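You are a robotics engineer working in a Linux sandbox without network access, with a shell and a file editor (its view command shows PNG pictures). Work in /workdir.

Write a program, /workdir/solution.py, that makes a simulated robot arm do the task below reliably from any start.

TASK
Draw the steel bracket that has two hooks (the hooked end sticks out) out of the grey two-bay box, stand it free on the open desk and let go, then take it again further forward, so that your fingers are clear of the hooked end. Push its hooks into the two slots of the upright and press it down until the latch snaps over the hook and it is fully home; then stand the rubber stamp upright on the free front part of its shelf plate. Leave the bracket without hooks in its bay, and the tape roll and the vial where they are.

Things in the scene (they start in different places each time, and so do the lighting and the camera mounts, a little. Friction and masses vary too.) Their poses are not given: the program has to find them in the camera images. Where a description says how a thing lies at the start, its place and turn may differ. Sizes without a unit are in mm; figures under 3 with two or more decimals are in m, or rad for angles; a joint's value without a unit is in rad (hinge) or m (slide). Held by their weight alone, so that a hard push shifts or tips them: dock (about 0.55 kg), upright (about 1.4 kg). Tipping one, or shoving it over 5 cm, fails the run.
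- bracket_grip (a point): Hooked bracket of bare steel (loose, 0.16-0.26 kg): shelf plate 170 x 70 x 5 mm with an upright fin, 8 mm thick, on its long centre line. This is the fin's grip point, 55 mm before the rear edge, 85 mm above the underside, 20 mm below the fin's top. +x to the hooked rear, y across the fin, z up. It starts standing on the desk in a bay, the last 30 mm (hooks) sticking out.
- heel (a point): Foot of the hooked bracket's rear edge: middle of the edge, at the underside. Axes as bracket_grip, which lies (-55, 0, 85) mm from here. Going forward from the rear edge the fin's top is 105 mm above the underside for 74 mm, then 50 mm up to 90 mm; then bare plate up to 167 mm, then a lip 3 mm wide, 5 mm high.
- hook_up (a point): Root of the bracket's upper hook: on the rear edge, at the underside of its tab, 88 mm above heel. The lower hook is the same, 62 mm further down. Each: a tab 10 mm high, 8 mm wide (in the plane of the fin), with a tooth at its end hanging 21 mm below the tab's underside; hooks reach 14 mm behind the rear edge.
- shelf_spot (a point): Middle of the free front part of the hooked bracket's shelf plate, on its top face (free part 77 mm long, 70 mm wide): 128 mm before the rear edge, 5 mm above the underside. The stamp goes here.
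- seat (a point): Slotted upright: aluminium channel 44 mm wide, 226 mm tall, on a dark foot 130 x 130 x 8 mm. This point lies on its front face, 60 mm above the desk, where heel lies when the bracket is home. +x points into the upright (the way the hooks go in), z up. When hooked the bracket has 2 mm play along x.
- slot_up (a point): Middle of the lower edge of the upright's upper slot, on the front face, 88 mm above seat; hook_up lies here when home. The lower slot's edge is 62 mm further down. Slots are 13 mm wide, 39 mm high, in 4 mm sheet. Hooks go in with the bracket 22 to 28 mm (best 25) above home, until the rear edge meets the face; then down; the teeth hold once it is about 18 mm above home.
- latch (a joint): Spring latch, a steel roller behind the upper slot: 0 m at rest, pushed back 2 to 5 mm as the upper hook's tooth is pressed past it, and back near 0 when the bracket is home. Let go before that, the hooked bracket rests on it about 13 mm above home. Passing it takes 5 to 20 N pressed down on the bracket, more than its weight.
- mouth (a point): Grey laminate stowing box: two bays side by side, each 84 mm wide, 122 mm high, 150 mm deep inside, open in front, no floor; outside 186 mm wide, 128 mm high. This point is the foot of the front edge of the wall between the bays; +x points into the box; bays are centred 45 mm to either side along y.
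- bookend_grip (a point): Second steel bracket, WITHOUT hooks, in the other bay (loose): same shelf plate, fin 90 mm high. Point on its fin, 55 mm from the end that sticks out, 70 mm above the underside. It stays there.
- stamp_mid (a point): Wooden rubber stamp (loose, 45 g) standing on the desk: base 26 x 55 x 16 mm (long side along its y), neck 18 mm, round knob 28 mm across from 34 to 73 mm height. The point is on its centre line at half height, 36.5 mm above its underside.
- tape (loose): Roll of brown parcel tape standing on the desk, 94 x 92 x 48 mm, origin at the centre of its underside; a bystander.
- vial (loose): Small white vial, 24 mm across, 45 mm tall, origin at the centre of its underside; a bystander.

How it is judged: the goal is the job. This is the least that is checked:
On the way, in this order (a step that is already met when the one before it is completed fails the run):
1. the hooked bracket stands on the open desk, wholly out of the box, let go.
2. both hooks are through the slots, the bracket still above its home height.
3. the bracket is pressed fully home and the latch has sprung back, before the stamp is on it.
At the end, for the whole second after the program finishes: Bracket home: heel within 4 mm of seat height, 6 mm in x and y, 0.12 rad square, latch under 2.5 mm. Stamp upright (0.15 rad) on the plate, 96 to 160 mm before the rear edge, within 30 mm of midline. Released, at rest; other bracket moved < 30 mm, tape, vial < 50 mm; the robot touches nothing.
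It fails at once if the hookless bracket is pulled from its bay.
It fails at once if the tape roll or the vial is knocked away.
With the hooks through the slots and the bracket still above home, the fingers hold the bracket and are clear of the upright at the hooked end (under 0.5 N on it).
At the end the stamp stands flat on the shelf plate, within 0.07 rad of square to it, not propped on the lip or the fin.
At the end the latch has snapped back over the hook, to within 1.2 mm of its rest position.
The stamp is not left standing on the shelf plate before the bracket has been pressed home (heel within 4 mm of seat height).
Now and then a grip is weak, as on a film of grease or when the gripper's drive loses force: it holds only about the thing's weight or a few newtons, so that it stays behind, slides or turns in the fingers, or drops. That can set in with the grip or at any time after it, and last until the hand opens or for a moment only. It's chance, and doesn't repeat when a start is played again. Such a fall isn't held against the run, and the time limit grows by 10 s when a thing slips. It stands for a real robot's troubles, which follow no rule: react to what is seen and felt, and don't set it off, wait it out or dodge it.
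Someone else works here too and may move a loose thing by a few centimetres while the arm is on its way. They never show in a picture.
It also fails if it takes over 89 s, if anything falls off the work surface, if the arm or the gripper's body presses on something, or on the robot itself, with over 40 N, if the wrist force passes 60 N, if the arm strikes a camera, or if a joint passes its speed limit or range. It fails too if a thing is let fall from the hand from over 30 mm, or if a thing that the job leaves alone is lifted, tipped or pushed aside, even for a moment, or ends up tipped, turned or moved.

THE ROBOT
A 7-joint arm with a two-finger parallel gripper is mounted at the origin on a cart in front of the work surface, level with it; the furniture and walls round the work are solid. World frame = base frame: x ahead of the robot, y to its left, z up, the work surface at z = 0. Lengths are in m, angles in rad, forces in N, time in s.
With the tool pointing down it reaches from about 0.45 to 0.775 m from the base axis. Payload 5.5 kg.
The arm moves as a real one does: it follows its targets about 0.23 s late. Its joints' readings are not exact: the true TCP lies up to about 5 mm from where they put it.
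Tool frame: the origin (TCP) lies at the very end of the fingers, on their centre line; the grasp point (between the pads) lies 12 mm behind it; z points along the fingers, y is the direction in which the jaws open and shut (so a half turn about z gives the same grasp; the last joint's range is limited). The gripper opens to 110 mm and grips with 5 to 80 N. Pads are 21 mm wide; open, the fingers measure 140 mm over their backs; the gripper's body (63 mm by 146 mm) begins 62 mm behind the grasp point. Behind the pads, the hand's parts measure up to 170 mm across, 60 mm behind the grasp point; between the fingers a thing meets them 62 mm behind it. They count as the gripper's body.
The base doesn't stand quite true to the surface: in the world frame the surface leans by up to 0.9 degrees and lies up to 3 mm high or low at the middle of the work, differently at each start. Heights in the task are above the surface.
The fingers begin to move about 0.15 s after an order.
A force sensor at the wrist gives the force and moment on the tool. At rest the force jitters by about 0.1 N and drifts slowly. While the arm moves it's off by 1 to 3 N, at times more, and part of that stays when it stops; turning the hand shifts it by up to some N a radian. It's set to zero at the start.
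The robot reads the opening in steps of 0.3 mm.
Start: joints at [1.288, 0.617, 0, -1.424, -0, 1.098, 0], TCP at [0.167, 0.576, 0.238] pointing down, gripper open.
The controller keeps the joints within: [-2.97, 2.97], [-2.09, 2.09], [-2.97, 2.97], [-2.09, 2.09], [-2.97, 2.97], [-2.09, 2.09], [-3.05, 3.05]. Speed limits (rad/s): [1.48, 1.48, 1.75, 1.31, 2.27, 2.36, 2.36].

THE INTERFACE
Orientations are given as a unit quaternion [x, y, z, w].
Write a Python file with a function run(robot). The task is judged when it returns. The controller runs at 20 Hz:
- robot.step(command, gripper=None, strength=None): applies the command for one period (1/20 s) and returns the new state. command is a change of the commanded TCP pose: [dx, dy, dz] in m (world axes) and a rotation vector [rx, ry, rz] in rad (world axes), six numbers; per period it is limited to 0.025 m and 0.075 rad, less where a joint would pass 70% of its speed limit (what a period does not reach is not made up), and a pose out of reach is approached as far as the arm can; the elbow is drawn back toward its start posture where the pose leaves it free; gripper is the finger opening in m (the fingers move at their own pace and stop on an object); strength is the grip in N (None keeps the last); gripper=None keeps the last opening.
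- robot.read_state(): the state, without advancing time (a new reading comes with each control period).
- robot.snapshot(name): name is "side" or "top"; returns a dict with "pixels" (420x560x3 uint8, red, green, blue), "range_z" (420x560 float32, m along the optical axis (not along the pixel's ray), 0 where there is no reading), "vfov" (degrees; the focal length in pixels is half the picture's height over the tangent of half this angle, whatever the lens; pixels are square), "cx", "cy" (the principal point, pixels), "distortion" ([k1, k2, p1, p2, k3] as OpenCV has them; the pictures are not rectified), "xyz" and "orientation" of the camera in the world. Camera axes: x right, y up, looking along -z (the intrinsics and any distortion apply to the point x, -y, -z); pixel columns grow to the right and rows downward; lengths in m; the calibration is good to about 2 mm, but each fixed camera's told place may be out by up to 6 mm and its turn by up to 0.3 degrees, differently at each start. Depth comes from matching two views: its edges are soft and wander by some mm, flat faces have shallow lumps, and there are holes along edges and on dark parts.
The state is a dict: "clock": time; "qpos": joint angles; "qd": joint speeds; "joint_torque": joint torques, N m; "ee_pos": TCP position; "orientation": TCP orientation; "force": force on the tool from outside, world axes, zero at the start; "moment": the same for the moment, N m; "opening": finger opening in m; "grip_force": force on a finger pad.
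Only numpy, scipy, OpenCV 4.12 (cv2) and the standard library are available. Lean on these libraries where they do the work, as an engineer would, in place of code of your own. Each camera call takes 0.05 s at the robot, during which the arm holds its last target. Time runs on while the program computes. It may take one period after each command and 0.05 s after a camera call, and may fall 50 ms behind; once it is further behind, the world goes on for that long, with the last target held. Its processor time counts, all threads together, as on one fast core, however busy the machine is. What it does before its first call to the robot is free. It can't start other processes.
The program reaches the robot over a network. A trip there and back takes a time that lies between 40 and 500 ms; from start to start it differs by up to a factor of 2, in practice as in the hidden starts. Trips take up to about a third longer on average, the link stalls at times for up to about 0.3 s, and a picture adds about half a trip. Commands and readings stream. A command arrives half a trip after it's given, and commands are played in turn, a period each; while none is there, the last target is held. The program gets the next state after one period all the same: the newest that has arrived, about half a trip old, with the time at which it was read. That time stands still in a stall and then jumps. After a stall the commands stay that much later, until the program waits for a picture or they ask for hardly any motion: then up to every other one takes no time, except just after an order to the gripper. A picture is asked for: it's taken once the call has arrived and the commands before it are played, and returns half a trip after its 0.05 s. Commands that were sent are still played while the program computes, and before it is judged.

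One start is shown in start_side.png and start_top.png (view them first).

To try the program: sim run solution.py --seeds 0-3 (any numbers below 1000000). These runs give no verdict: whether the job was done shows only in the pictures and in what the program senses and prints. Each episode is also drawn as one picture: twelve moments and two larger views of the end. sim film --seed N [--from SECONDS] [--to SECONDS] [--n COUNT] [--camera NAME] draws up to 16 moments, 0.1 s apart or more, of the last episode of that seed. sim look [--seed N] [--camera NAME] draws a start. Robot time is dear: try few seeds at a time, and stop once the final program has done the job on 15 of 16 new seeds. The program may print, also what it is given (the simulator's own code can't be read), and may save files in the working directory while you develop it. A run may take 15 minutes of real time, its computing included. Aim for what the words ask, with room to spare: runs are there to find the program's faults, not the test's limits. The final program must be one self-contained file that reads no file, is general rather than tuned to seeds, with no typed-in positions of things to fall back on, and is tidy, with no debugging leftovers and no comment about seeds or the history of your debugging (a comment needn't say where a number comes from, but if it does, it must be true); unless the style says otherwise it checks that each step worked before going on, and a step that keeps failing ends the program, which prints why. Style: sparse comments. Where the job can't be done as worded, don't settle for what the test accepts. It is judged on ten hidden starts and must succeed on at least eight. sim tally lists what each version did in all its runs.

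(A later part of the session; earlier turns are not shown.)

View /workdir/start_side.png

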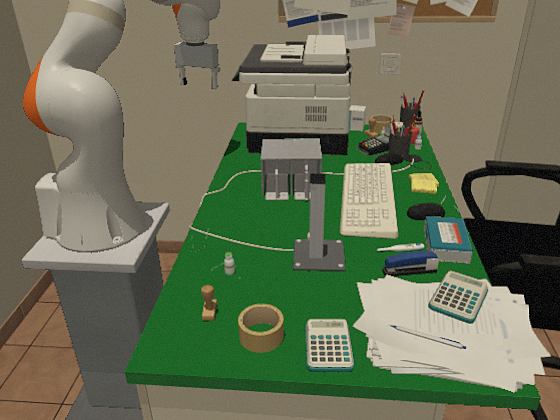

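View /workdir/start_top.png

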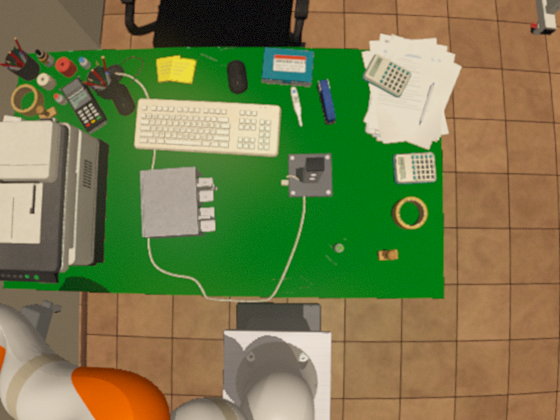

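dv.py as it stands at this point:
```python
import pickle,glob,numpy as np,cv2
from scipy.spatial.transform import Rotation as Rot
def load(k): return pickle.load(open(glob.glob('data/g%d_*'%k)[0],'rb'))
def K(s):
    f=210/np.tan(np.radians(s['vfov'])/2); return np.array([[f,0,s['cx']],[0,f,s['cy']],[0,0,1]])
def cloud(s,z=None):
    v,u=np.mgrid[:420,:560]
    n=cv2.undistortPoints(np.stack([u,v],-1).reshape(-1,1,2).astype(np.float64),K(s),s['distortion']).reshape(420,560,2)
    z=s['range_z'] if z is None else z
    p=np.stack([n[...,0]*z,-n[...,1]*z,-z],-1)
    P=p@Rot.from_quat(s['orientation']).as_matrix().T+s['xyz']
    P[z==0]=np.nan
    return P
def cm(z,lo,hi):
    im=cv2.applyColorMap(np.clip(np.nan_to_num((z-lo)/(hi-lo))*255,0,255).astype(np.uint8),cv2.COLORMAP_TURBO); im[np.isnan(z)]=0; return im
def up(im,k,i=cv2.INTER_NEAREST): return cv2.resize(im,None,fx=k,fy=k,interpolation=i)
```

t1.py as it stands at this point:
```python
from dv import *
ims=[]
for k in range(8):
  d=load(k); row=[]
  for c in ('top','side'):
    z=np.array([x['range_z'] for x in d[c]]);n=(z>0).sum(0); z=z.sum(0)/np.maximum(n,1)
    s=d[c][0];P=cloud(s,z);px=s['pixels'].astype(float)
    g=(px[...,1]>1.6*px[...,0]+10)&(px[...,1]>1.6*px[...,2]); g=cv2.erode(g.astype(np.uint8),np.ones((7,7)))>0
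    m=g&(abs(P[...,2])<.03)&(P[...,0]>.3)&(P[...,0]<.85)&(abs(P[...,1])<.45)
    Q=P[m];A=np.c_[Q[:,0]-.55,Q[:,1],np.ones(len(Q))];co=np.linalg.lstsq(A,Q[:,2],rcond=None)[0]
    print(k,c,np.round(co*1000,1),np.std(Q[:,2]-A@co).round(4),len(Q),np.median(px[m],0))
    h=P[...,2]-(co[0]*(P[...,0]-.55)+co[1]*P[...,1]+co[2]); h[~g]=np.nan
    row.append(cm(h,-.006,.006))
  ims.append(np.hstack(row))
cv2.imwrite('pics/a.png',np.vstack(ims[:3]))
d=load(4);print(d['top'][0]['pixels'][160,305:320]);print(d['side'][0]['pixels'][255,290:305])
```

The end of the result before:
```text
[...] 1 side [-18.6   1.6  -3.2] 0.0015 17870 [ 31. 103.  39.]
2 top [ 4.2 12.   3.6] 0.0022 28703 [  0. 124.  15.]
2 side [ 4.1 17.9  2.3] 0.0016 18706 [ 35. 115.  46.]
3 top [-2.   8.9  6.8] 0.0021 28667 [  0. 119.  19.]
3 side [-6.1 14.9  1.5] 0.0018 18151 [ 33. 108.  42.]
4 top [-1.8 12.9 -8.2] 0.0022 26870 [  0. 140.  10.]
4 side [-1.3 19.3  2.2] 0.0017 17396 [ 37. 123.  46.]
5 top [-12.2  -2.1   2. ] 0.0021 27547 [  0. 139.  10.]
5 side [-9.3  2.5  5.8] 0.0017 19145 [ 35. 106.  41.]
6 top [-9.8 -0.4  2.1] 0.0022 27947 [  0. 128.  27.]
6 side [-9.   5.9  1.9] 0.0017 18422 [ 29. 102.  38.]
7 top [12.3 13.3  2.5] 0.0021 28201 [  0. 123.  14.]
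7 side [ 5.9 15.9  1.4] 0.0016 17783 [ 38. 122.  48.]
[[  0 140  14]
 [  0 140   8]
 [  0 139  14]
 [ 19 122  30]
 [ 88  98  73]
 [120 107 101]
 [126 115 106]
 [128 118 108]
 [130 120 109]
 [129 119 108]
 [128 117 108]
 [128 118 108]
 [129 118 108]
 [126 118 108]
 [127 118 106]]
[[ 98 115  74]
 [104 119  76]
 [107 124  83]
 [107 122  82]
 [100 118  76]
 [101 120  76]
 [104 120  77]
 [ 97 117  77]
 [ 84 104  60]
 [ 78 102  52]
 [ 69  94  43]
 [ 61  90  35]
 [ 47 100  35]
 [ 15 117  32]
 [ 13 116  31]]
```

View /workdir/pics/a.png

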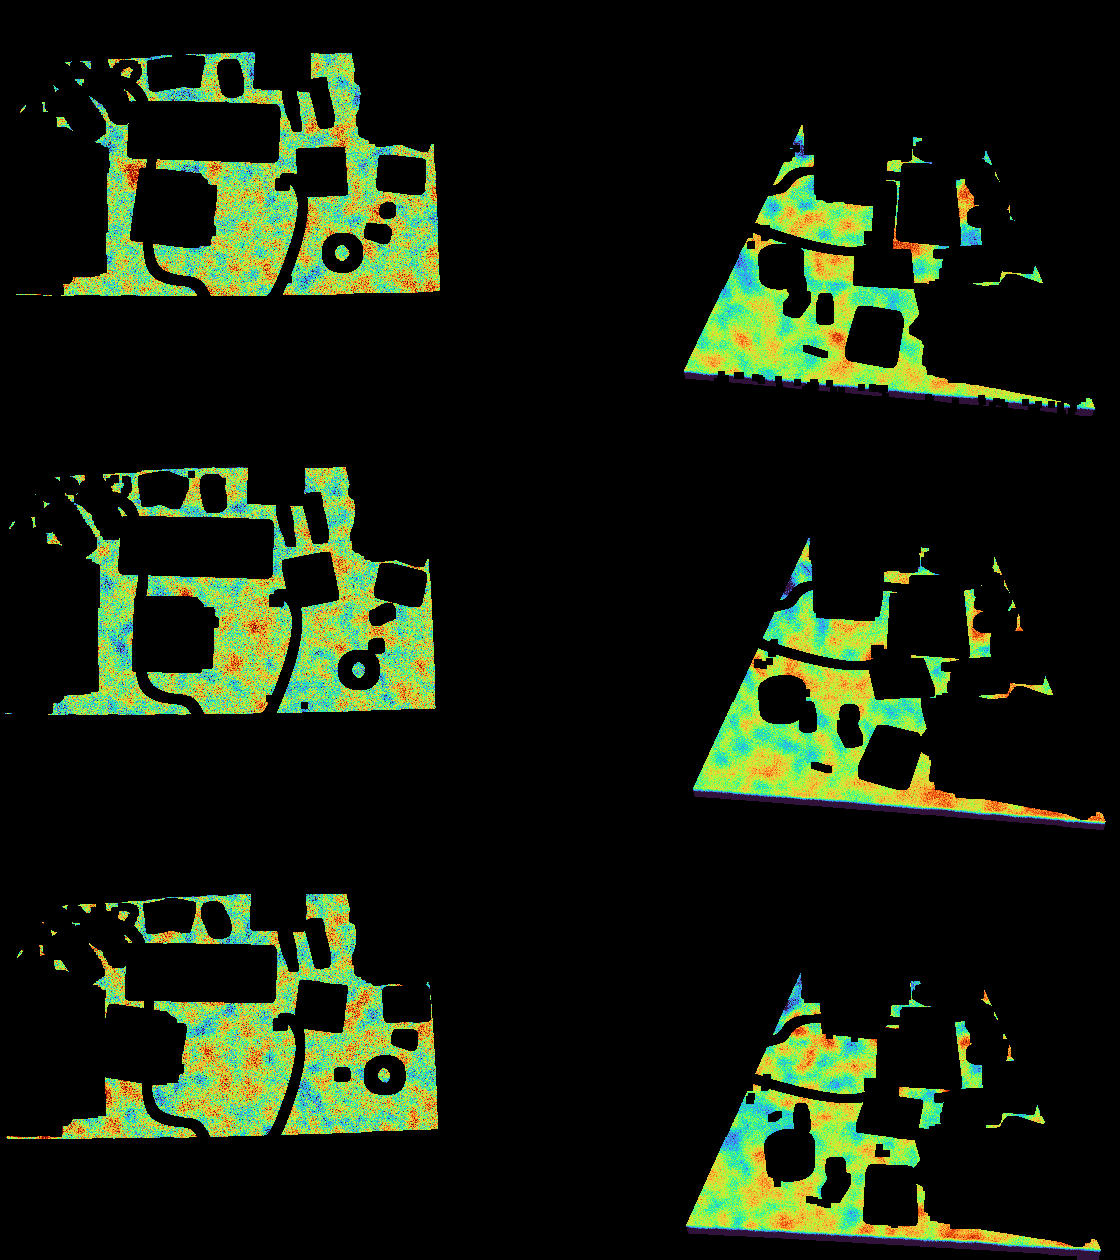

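```bash
cd /workdir; cat > t2.py <<'E'
from dv import *
d=load(0);s=d['top'][0];P=cloud(s)
g=np.full((500,700),np.nan)
Q=P[np.isfinite(P[...,2])];Q=Q[np.argsort(Q[:,2])]
i=((1.1-Q[:,0])/.0025).astype(int);j=((.9-Q[:,1])/.0025).astype(int);m=(i>=0)&(i<500)&(j>=0)&(j<700)
g[i[m],j[m]]=Q[m,2]
im=cv2.dilate(cm(g,0,.4),np.ones((2,2)));im=up(im,2)
for x in np.arange(0,1.1,.1): cv2.line(im,(0,int((1.1-x)/.00125)),(1400,int((1.1-x)/.00125)),(90,90,90));cv2.putText(im,'%.1f'%x,(0,int((1.1-x)/.00125)),0,.5,(255,255,255))
for y in np.arange(-.8,.9,.1): cv2.line(im,(int((.9-y)/.00125),0),(int((.9-y)/.00125),1000),(90,90,90));cv2.putText(im,'%.1f'%y,(int((.9-y)/.00125),15),0,.5,(255,255,255))
cv2.imwrite('pics/a.png',im)
m=(P[...,0]>.25)&(P[...,0]<.8)&(P[...,1]>.42)&(P[...,1]<.8);print(np.percentile(P[m][:,2],[50,90,99,100]))
px=np.mean([x['pixels'] for x in d['side']],0).astype(np.uint8)[...,::-1]
cv2.imwrite('pics/b.png',np.hstack([up(px[0:100,160:240],8,cv2.INTER_CUBIC),up(px[270:320,215:275],16,cv2.INTER_CUBIC)]))
E
python3 t2.py
```

View /workdir/pics/a.png

View /workdir/pics/b.png

```text
[0.22264705 0.36729776 0.37309838 0.56156859]
```

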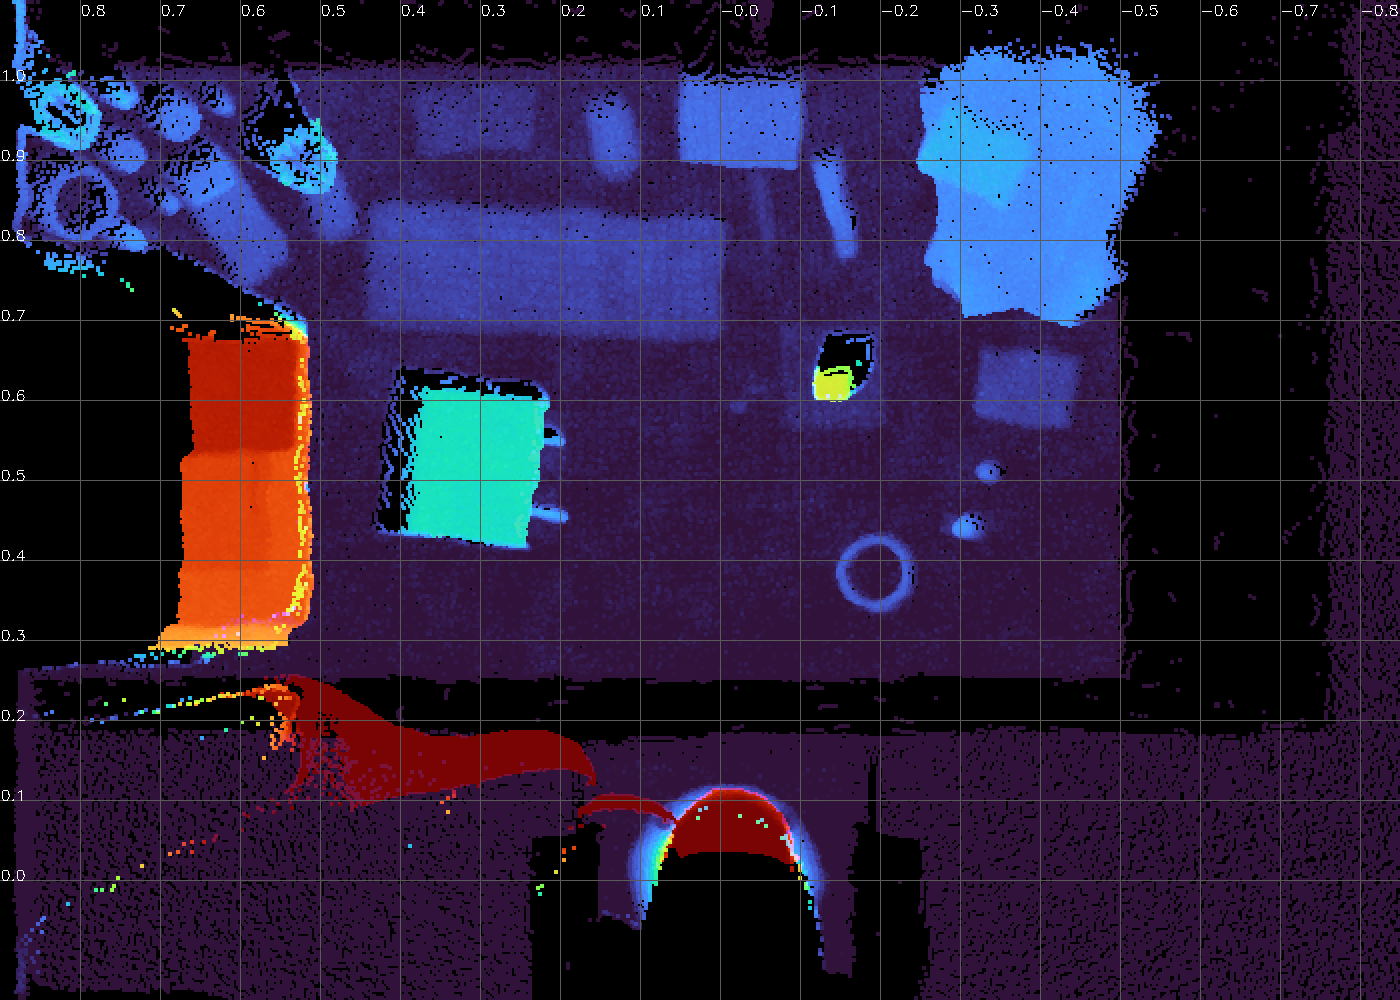

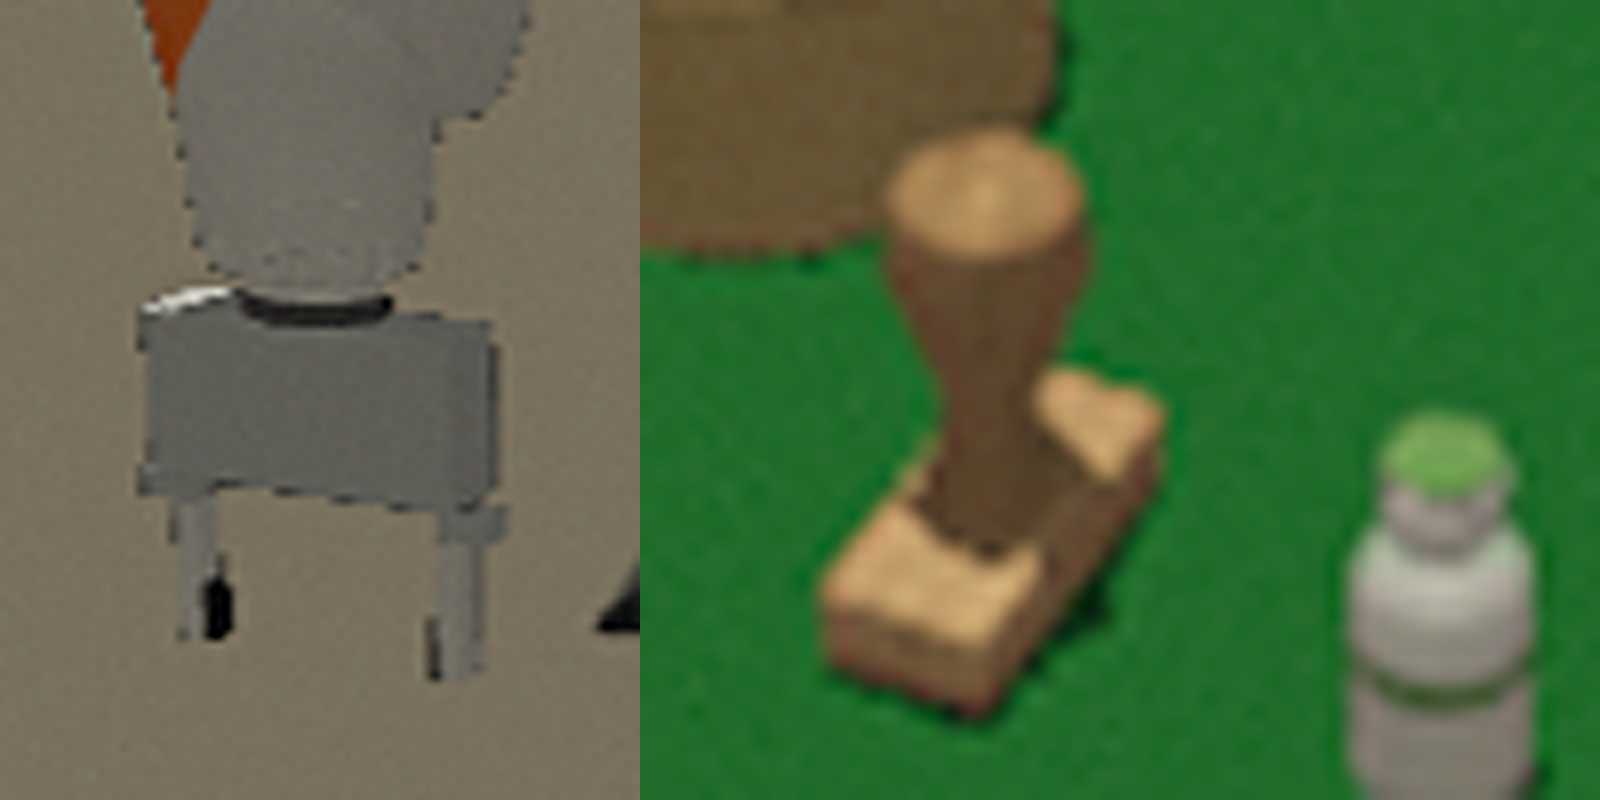

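```bash
cd /workdir; cat > p1.py <<'E'
"""Hang the hooked bracket on the slotted upright and stand the stamp on its shelf.

Poses are arrays (x, y, z, yaw, pitch) in the desk frame: the top camera's idea of the world,
levelled so that the desk is z = 0.
"""
from functools import cached_property, lru_cache
from itertools import product

import cv2
import numpy as np
from scipy import ndimage
from scipy.optimize import least_squares
from scipy.spatial.transform import Rotation

cv2.setNumThreads(1)

MM = 0.001
X, Y, Z, YAW, PITCH = range(5)


def block(xs, ys, zs):
    return np.array(list(product(xs, ys, zs))) * MM


def cone(*rings):
    turn = np.linspace(0, 2 * np.pi, 12, endpoint=False)
    return np.array([(r * np.cos(a), r * np.sin(a), z) for r, z in rings for a in turn]) * MM


# Shapes are lists of convex parts. Origins: heel, middle of the foot, mouth, middle of the base.
PLATE = block((-170, 0), (-35, 35), (0, 5))
BRACKET = [PLATE,
           block((-170, -167), (-35, 35), (0, 10)),
           block((-74, 0), (-4, 4), (5, 105)),
           block((-90, -74), (-4, 4), (5, 50)),
           block((0, 14), (-4, 4), (67, 98)),
           block((0, 14), (-4, 4), (5, 36))]
BRACKET_END = [block((-30, 0), (-35, 35), (0, 5))] + BRACKET[2:]
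UPRIGHT = [block((-65, 65), (-65, 65), (0, 8))]
BOX = [block((0, 156), (-93, 93), (0, 128))]
STAMP = [block((-13, 13), (-27.5, 27.5), (0, 16)), cone((9, 16), (9, 34)),
         cone((9, 34), (14, 62), (14, 70))]


class Failure(Exception):
    pass


def turn_of(pose):
    return Rotation.from_euler("ZY", pose[YAW:])


def to_desk(pose, points):
    return turn_of(pose).apply(points) + pose[:3]


def to_local(pose, points):
    return turn_of(pose).apply(points - pose[:3], inverse=True)


def shifted(pose, x=0.0, y=0.0, z=0.0, yaw=0.0):
    """The pose moved along its own axes."""
    return np.r_[to_desk(pose, [x, y, z]), pose[YAW] + yaw, pose[PITCH]]


def on_desk(xy, yaw):
    return np.array([xy[0], xy[1], 0.0, yaw, 0.0])


def wrap(angle, period=2 * np.pi):
    return (angle + period / 2) % period - period / 2


# ---------------------------------------------------------------- vision

@lru_cache
def pixel_rays(shape, matrix, distortion):
    grid = np.indices(shape, np.float32)[::-1].reshape(2, -1).T
    flat = cv2.undistortPoints(grid[:, None].copy(), np.reshape(matrix, (3, 3)), np.array(distortion))
    return np.dstack([flat.reshape(*shape, 2), np.ones(shape, np.float32)])


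def greenness(rgb):
    return (rgb[..., 1] - np.maximum(rgb[..., 0], rgb[..., 2])) / (rgb[..., 1] + 8)


class View:
    """The mean of some pictures from one camera; `level` and `offset` take world to desk frame."""

    def __init__(self, shots, level=Rotation.identity(), offset=np.zeros(3)):
        shot = shots[0]
        self.rgb = np.mean([s["pixels"] for s in shots], axis=0, dtype=np.float32)
        ranges = np.array([s["range_z"] for s in shots])
        with np.errstate(invalid="ignore"):
            self.depth = ranges.sum(0) / (ranges > 0).sum(0, dtype=np.float32)
        focal = len(self.rgb) / 2 / np.tan(np.radians(shot["vfov"]) / 2)
        self.matrix = np.array([[focal, 0, shot["cx"]], [0, focal, shot["cy"]], [0, 0, 1]])
        self.distortion = np.array(shot["distortion"], float)
        self.turn = (level * Rotation.from_quat(shot["orientation"])).as_matrix() * [1, -1, -1]
        self.eye = level.apply(shot["xyz"]) + offset

    @cached_property
    def rays(self):
        rays = pixel_rays(self.depth.shape, tuple(self.matrix.flat), tuple(self.distortion))
        return cv2.transform(rays, self.turn)

    @cached_property
    def cloud(self):
        return self.rays * self.depth[..., None] + self.eye.astype(np.float32)

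    @cached_property
    def green(self):
        return greenness(self.rgb) > GREEN

    @cached_property
    def wooden(self):
        red, green, blue = np.moveaxis(self.rgb, 2, 0)
        return (red > 1.08 * green) & (red > 1.45 * blue)

    def project(self, points):
        local = (points - self.eye) @ self.turn
        return cv2.projectPoints(local, np.zeros(3), np.zeros(3), self.matrix, self.distortion)[0][:, 0]

    def at_height(self, mask, height):
        """Where the masked pixels lie if they are at the given height."""
        rays = self.rays[mask]
        return self.eye + rays * (height - self.eye[Z]) / rays[:, Z:]

    def outline(self, shape, pose):
        """Points along the outlines of the parts, with their pixels and outward normals."""
        points, normals = [], []
        for part in shape:
            corners = self.project(to_desk(pose, part))
            hull = cv2.convexHull(corners.astype(np.float32), returnPoints=False)[:, 0]
            for a, b in zip(hull, np.roll(hull, -1)):
                along = corners[b] - corners[a]
                length = np.linalg.norm(along)
                count = int(length / 1.5)
                share = (np.arange(count)[:, None] + 0.5) / max(count, 1)
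                points.append(part[a] + share * (part[b] - part[a]))
                normals.append(np.tile([along[1], -along[0]], (count, 1)) / length)
        points, normals = np.vstack(points), np.vstack(normals)
        pixels = self.project(to_desk(pose, points))
        free = self.covered(shape, pose, pixels + 1.5 * normals)
        return points[~free], pixels[~free], normals[~free]

    def covered(self, shape, pose, pixels):
        inside = np.zeros(len(pixels), bool)
        for part in shape:
            hull = cv2.convexHull(self.project(to_desk(pose, part)).astype(np.float32))
            inside |= [cv2.pointPolygonTest(hull, p, False) > 0 for p in pixels.tolist()]
        return inside

    def edges(self, pixels, normals, reach):
        """How far along each normal the green of the desk begins (NaN if not within reach)."""
        def sample(steps):
            where = (pixels[:, None] + steps[..., None] * normals[:, None]).astype(np.float32)
            return cv2.remap(self.rgb, where, None, cv2.INTER_LINEAR)

        steps = np.arange(-reach - 1, reach + 1.1, 0.5)
        green = greenness(sample(steps[None])) > GREEN
        starts = ~green[:, :-3] & ~green[:, 1:-2] & green[:, 2:-1] & green[:, 3:]
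        middles = steps[1:-2] + 0.25
        found = middles[np.argmin(np.where(starts, abs(middles), np.inf), axis=1)]
        window = np.linspace(-2, 2, 9)
        for _ in range(2):
            colours = sample(found[:, None] + window)
            signal = colours @ MIX
            span = signal[:, 0] - signal[:, -1]
            share = np.clip((signal - signal[:, -1:]) / np.maximum(span, 1)[:, None], 0, 1)
            found = found + np.trapezoid(share, window) + window[0]
        return np.where(starts.any(1) & (span > 15), found, np.nan)


GREEN = 0.25
MIX = np.array([1.0, -0.5, 0.0])


def fit_outline(views, shape, guess, leeway, reaches=(4, 2, 1.5)):
    """Fit a shape's outline against the green desk. `leeway` is the doubt in each coordinate of
    the guess (0: fixed). Returns the pose and the share of the outline that was matched."""
    leeway = np.array(leeway, float)
    free = np.flatnonzero(leeway)
    pose = guess
    for reach in reaches:
        gaps, slopes, total = [], [], 0
        for view in views:
            points, pixels, normals = view.outline(shape, pose)
            gap = view.edges(pixels, normals, reach)
            seen = np.isfinite(gap)
            moved = [view.project(to_desk(pose + 1e-4 * np.eye(5)[i], points)) for i in free]
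            slopes.append(((np.array(moved) - pixels) * normals).sum(2).T[seen] / 1e-4)
            gaps.append(gap[seen])
            total += len(gap)
        gaps, slopes = np.concatenate(gaps), np.vstack(slopes) * leeway[free]
        rows = np.vstack([slopes, 0.3 * np.eye(len(free))])
        wanted = np.r_[gaps, 0.3 * (guess - pose)[free] / leeway[free]]
        fit = least_squares(lambda d: rows @ d - wanted, np.zeros(len(free)), lambda d: rows.copy(),
                            loss="cauchy", f_scale=reach / 4, xtol=1e-3, ftol=1e-4)
        pose = pose.copy()
        pose[free] += fit.x * leeway[free]
    return pose, np.sum(abs(fit.fun[:len(gaps)]) < 0.7) / total


FLAT = (0.02, 0.02, 0, 0.3, 0)


def within_reach(points):
    with np.errstate(invalid="ignore"):
        radius = np.hypot(points[..., X], points[..., Y])
        return (radius > 0.3) & (radius < 0.85) & (points[..., X] > 0.2)


def fit_desk(view):
    """Unit normal of the desk and a point on it."""
    mask = ndimage.binary_erosion(view.green, iterations=3) & within_reach(view.cloud)
    points = view.cloud[mask & (abs(view.cloud[..., Z]) < 0.03)][::7].astype(float)
    if len(points) < 300:
        raise Failure("the desk is not in view")
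    middle = points.mean(0)
    rows = np.c_[points[:, :2] - middle[:2], np.ones(len(points))]
    a, b, height = least_squares(lambda c: rows @ c - points[:, Z], np.zeros(3), lambda c: rows.copy(),
                                 loss="cauchy", f_scale=3 * MM).x
    return np.array([-a, -b, 1]) / np.linalg.norm([a, b, 1]), np.r_[middle[:2], height]


def blobs(mask, least):
    labels, _ = ndimage.label(mask, np.ones((3, 3)))
    return [labels == i for i in np.flatnonzero(np.bincount(labels.flat) >= least) if i]


def layer(view, low, high):
    return within_reach(view.cloud) & (view.cloud[..., Z] > low) & (view.cloud[..., Z] < high)


def rectangle(points):
    """Centre, long side, short side and direction of the long side."""
    centre, (a, b), degrees = cv2.minAreaRect(points[:, :2].astype(np.float32))
    return np.array(centre), max(a, b), min(a, b), np.radians(degrees + (90 if b > a else 0))


def best_fit(views, shape, guesses, least, name, leeway=FLAT):
    fits = [fit_outline(views, shape, guess, leeway) for guess in guesses]
    pose, share = max(fits, key=lambda fit: fit[1], default=(None, 0))
    print(name, len(guesses), round(share, 2))  # DEV
    if share < least:
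        raise Failure(f"cannot find the {name}")
    return pose


def find_upright(top):
    """Pose of the foot, +x into the slotted face, which is the one turned to the robot."""
    guesses = []
    for cap in blobs(layer(top, 0.21, 0.24), 60):
        centre, long, short, yaw = rectangle(top.at_height(cap, 0.226))
        if long < 0.07 and short > 0.025:
            outward = np.arctan2(centre[Y], centre[X])
            yaw = outward + wrap(yaw - outward, np.pi / 2)
            guesses += [on_desk(centre, yaw + turn) for turn in (-0.12, 0, 0.12)]
    return best_fit([top], UPRIGHT, guesses, 0.5, "upright")


def find_box(top):
    guesses = []
    fins = top.cloud[layer(top, 0.05, 0.11)]
    for roof in blobs(ndimage.binary_opening(layer(top, 0.118, 0.138), iterations=2), 1500):
        centre, long, short, yaw = rectangle(top.at_height(roof, 0.128))
        if abs(long - 0.186) < 0.025 and abs(short - 0.156) < 0.025:
            mouths = [shifted(on_desk(centre, yaw + side), -0.078) for side in (-np.pi / 2, np.pi / 2)]
            guesses.append(max(mouths, key=lambda mouth: np.sum(
                (abs(to_local(mouth, fins)[:, :2] - [-0.025, 0]) < [0.015, 0.07]).all(1))))
    return best_fit([top], BOX, guesses, 0.3, "box")
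E
cat > t3.py <<'E'
from dv import load,up
import p1,time
from p1 import *
def lev(shots):
    n,p=fit_desk(View(shots)); L=Rotation.align_vectors([[0,0,1]],[n])[0]
    return L,np.r_[p[:2],0]-L.apply(p),n,p
def draw(v,items,crop,k=6):
    im=up(v.rgb.astype(np.uint8)[...,::-1],k,cv2.INTER_CUBIC)
    for sh,po in items:
        for q in v.outline(sh,po)[1]: cv2.circle(im,tuple(int(a) for a in (q+.5)*k),1,(0,0,255),-1)
    c=v.project(crop[None,:3])[0].astype(int)
    return im[(c[1]-45)*k:(c[1]+45)*k,(c[0]-45)*k:(c[0]+45)*k]
if __name__=='__main__':
  ims=[]
  for k in range(8):
    d=load(k);t=time.process_time()
    L,o,n,p=lev(d['top']);top=View(d['top'],L,o)
    L2,o2,n2,p2=lev(d['side']);side=View(d['side'],L2,o2)
    u=find_upright(top);b=find_box(top)
    us,sh=fit_outline([side],UPRIGHT,u,FLAT,(8,4,2,1.5))
    bs,sh2=fit_outline([side],BOX,b,FLAT,(8,4,2,1.5))
    print(k,np.round(u*1000,1),np.round(b*1000,1),np.round((us-u)*1000,1),round(sh,2),np.round((n-n2)*1000,1),time.process_time()-t)
    for mix in ([1,0,0],[1,-.5,0],[1,-1,0]):
        p1.MIX=np.array(mix,float);u2,_=fit_outline([top],UPRIGHT,u,FLAT)
        pts,px,nr=top.outline(UPRIGHT,u2);g=top.edges(px,nr,1.5)
        print('   ',mix,np.round((u2-u)*1000,2)[[0,1,3]],np.nanmedian(g).round(2),np.nanstd(g).round(2))
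    p1.MIX=np.array([1,-.5,0])
    cap=layer(top,.215,.24)&(np.linalg.norm(top.cloud[...,:2]-u[:2],axis=2)<.06)
    q=to_local(u,top.at_height(cap,.226));print('   cap',np.round(np.percentile(q[:,:2],[1,99],axis=0).T.ravel()*1000,1),np.median(top.cloud[cap][:,2]))
    col=[block((-22,22),(-22,22),(8,226))]
    ims.append(np.vstack([draw(top,[(UPRIGHT,u),(col,u)],u,5),draw(side,[(UPRIGHT,us),(col,us)],us+[0,0,.05,0,0],5),draw(top,[(BOX,b)],b,5)]))
  cv2.imwrite('pics/a.png',np.hstack(ims[:4]))
E
python3 t3.py
```

View /workdir/pics/a.png

```text
upright 3 0.93
box 1 0.56
0 [ 630.2 -139.6    0.    35.1    0. ] [ 505.6  229.1    0.  1434.3    0. ] [ 3.6 10.   0.  -6.4  0. ] 0.69 [3.5 1.4 0.1] 0.2322038259999999
    [1, 0, 0] [ 0.16  0.01 -0.55] 0.06 0.34
    [1, -0.5, 0] [-0.   -0.    0.11] 0.15 0.24
    [1, -1, 0] [-0.08 -0.11  1.72] 0.2 0.21
   cap [-24.4   5.3 -14.4  22.1] 0.2256906
upright 3 0.92
box 1 0.54
1 [ 650.8 -110.6    0.   179.9    0. ] [ 482.2  223.3    0.  1530.1    0. ] [ 6.1 -5.6  0.  -1.5  0. ] 0.7 [-2.7 -1.7  0. ] 0.164744671
    [1, 0, 0] [ 0.15 -0.02 -1.83] 0.14 0.33
    [1, -0.5, 0] [-0.    0.01  0.12] 0.21 0.29
    [1, -1, 0] [-0.06 -0.09  2.67] 0.27 0.3
   cap [-27.1   5.2 -17.   20.3] 0.2241137
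upright 3 0.98
box 1 0.6
2 [ 650.6 -139.5    0.  -165.5    0. ] [ 524.3  327.1    0.  1394.3    0. ] [-1.7  4.3  0.   5.1  0. ] 0.66 [1.3 4.7 0.1] 0.16030386799999996
    [1, 0, 0] [ 0.19  0.23 -0.22] -0.11 0.37
    [1, -0.5, 0] [0.   0.   0.11] -0.03 0.32
    [1, -1, 0] [-0.07 -0.15  0.05] 0.1 0.33
   cap [-27.1   4.9 -18.3  19.6] 0.22425616
upright 3 0.95
box 1 0.76
3 [ 616.  -127.7    0.  -196.2    0. ] [ 508.   300.5    0.  1658.4    0. ] [-4.6  5.7  0.   3.6  0. ] 0.65 [-4.   5.2  0.1] 0.14671699600000032
    [1, 0, 0] [ 0.17 -0.01  0.65] 0.08 0.33
    [1, -0.5, 0] [-0.   -0.    0.01] 0.13 0.25
    [1, -1, 0] [-0.12 -0.04  0.36] 0.18 0.23
   cap [-24.4   6.5 -17.8  21.8] 0.22557902
upright 3 1.0
box 1 0.52
4 [ 638.6 -170.2    0.   -91.4    0. ] [ 438.1  290.6    0.  1383.2    0. ] [-1.9  5.7  0.   8.2  0. ] 0.69 [1.2 5.5 0.1] 0.14688889399999994
    [1, 0, 0] [ 0.19 -0.11  1.22] -0.0 0.21
    [1, -0.5, 0] [ 0.    0.   -0.06] 0.06 0.15
    [1, -1, 0] [-0.17  0.05 -1.11] 0.15 0.15
   cap [-24.1   5.1 -15.9  21.5] 0.2248478
upright 3 1.0
box 1 0.65
5 [ 665.4 -158.     0.  -170.4    0. ] [ 524.7  262.7    0.  1435.8    0. ] [ 5.2 -4.2  0.   5.6  0. ] 0.57 [ 3.4  4.3 -0. ] 0.1355656009999997
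    [1, 0, 0] [ 0.42 -0.15  1.62] 0.0 0.29
    [1, -0.5, 0] [0.   0.   0.04] 0.04 0.2
    [1, -1, 0] [-0.22  0.08 -0.6 ] 0.12 0.17
   cap [-26.6   2.2 -17.1  19.7] 0.22397172
upright 3 1.0
box 1 0.73
6 [ 635.2 -200.4    0.   -48.4    0. ] [ 542.1  306.1    0.  1504.2    0. ] [ 3.4 11.   0.  -4.2  0. ] 0.67 [ 2.   5.6 -0. ] 0.1335309389999999
    [1, 0, 0] [ 0.26 -0.12 -0.09] 0.11 0.2
    [1, -0.5, 0] [-0.   -0.   -0.07] 0.18 0.12
    [1, -1, 0] [-0.25  0.15 -0.32] 0.25 0.12
   cap [-25.7   5.5 -19.3  21.6] 0.2256952
upright 3 1.0
box 1 0.56
7 [ 677.8 -155.     0.  -104.5    0. ] [ 450.6  262.2    0.  1700.3    0. ] [-6.   6.5  0.  -2.7  0. ] 0.59 [-5.4  1.4 -0. ] 0.14578548300000005
    [1, 0, 0] [ 0.29 -0.15  2.09] -0.01 0.23
    [1, -0.5, 0] [0.   0.01 0.11] 0.07 0.15
    [1, -1, 0] [-0.16  0.09 -1.02] 0.16 0.13
   cap [-29.5   3.  -16.8  20.3] 0.2246207
```

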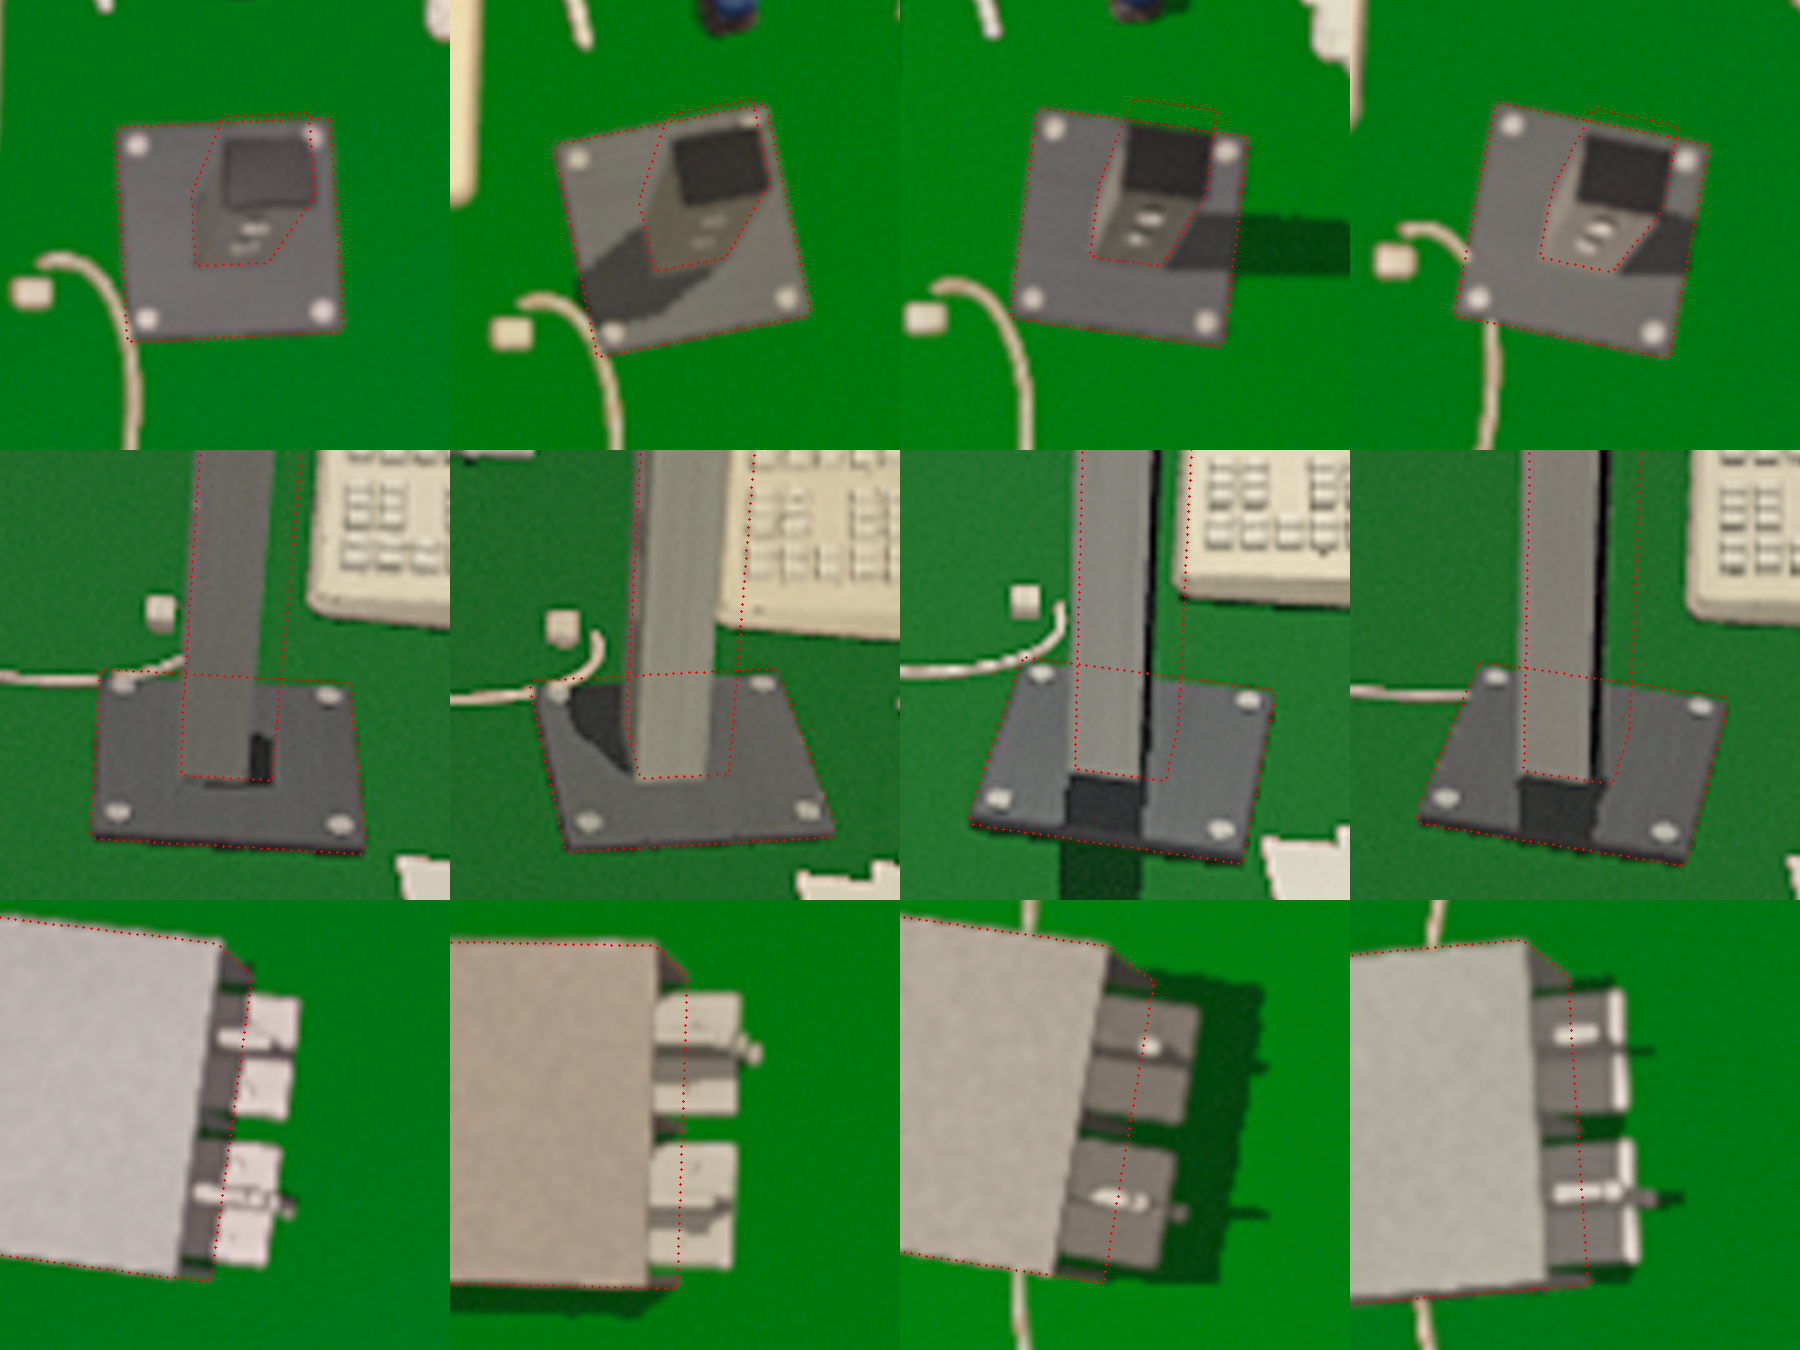

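```bash
cd /workdir; cat > t4.py <<'E'
from t3 import *
ims=[]
for k in range(8):
    d=load(k)
    L,o,n,p=lev(d['top']);top=View(d['top'],L,o)
    L2,o2,n2,p2=lev(d['side']);side=View(d['side'],L2,o2)
    u=find_upright(top);b=find_box(top)
    us,sh=fit_outline([side],UPRIGHT,u,FLAT,(8,4,2,1.5))
    side=View(d['side'],L2,o2+(u-us)[:3])
    bs,sh2=fit_outline([side],BOX,b,FLAT)
    print(k,'box side-top',np.round((bs-b)*1000,1),round(sh2,2))
    col=[block((-20,12),(-22,22),(8,226))]
    pts,px,nr=side.outline(col,u);g=side.edges(px,nr,2)
    for nm,m in(('front',nr[:,0]<-.9),('back',nr[:,0]>.9)):
        m=m&(pts[:,2]>.06)&(pts[:,2]<.17); print('   ',nm,np.round(np.nanmedian(g[m])*2.35,2),np.isfinite(g[m]).sum(),end='')
    print()
    for v in (top,side):
      q=to_local(b,v.cloud[layer(v,.03,.125)])
      for y in(-.045,.045):
        m=(abs(q[:,1]-y)<.02)&(q[:,0]<-.008)&(q[:,0]>-.07)&(q[:,2]>.05)
        print('     ',y,m.sum(),np.round(np.percentile(q[m,2],90)*1e3),np.round(np.percentile(q[m,0],5)*1e3),(m&(q[:,2]>.093)).sum(),end='')
      print()
    roof=[block((0,156),(-93,93),(127,128))]
    ims.append(np.vstack([draw(side,[(BOX,bs)],b+[0,0,.05,0,0],5),draw(top,[(roof,b)],shifted(b,.06),5)]))
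cv2.imwrite('pics/a.png',np.vstack([np.hstack(ims[:4]),np.hstack(ims[4:])]))
E
python3 t4.py 2>&1| grep -v '^upr\|^box'
```

View /workdir/pics/a.png

```text
0 box side-top [ 2.3 -4.6  0.  -2.1  0. ] 0.3
    front 4.51 26    back -2.25 26
      -0.045 31 84.0 -25.0 0      0.045 48 89.0 -41.0 1
      -0.045 30 80.0 -27.0 0      0.045 75 97.0 -38.0 13
1 box side-top [ 2.5 -5.8  0.   0.5  0. ] 0.39
    front 4.58 25    back -2.08 7
      -0.045 60 99.0 -39.0 14      0.045 24 81.0 -29.0 0
      -0.045 42 95.0 -33.0 9      0.045 43 81.0 -29.0 0
2 box side-top [-1.8 -3.4  0.   2.9  0. ] 0.28
    front 5.56 22    back -6.59 23
      -0.045 31 83.0 -25.0 0      0.045 39 91.0 -37.0 2
      -0.045 22 80.0 -28.0 0      0.045 73 97.0 -36.0 14
3 box side-top [ -3.   -6.2   0.  -15.6   0. ] 0.28
    front 5.46 25    back -6.36 26
      -0.045 37 84.0 -29.0 0      0.045 51 92.0 -38.0 4
      -0.045 11 75.0 -16.0 0      0.045 19 83.0 -24.0 0
4 box side-top [-4.2 -7.4  0.  16.5  0. ] 0.44
    front 6.08 13    back -5.51 27
      -0.045 28 79.0 -31.0 0      0.045 38 91.0 -40.0 0
      -0.045 58 83.0 -32.0 0      0.045 91 99.0 -37.0 19
5 box side-top [-3.7 -4.2  0.  10.1  0. ] 0.33
    front 5.72 6    back -6.43 9
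      -0.045 55 98.0 -38.0 12      0.045 25 78.0 -29.0 0
      -0.045 55 93.0 -34.0 5      0.045 33 83.0 -26.0 0
6 box side-top [ 1.1 -8.8  0.  -1.5  0. ] 0.29
    front 5.68 10    back -3.13 27
      -0.045 31 81.0 -30.0 0      0.045 50 97.0 -38.0 14
      -0.045 12 78.0 -21.0 0      0.045 43 94.0 -31.0 6
7 box side-top [ 0.9 -5.5  0.   5.   0. ] 0.45
    front 5.78 24    back -3.81 7
      -0.045 50 98.0 -36.0 12      0.045 29 80.0 -29.0 0
      -0.045 29 89.0 -27.0 0Traceback (most recent call last):
  File "/workdir/t4.py", line 21, in <module>
    print('     ',y,m.sum(),np.round(np.percentile(q[m,2],90)*1e3),np.round(np.percentile(q[m,0],5)*1e3),(m&(q[:,2]>.093)).sum(),end='')
                                     ~~~~~~~~~~~~~^^^^^^^^^^^
    return _quantile_unchecked(
        a, q, axis, out, overwrite_input, method, keepdims, weights)
    return _ureduce(a,
                    func=_quantile_ureduce_func,
    ...<5 lines>...
                    overwrite_input=overwrite_input,
                    method=method)
    r = func(a, **kwargs)
    result = _quantile(arr,
                       quantiles=q,
    ...<2 lines>...
                       out=out,
                       weights=wgt)
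    slices_having_nans = np.isnan(arr[-1, ...])
                                  ~~~^^^^^^^^^
IndexError: index -1 is out of bounds for axis 0 with size 0
```

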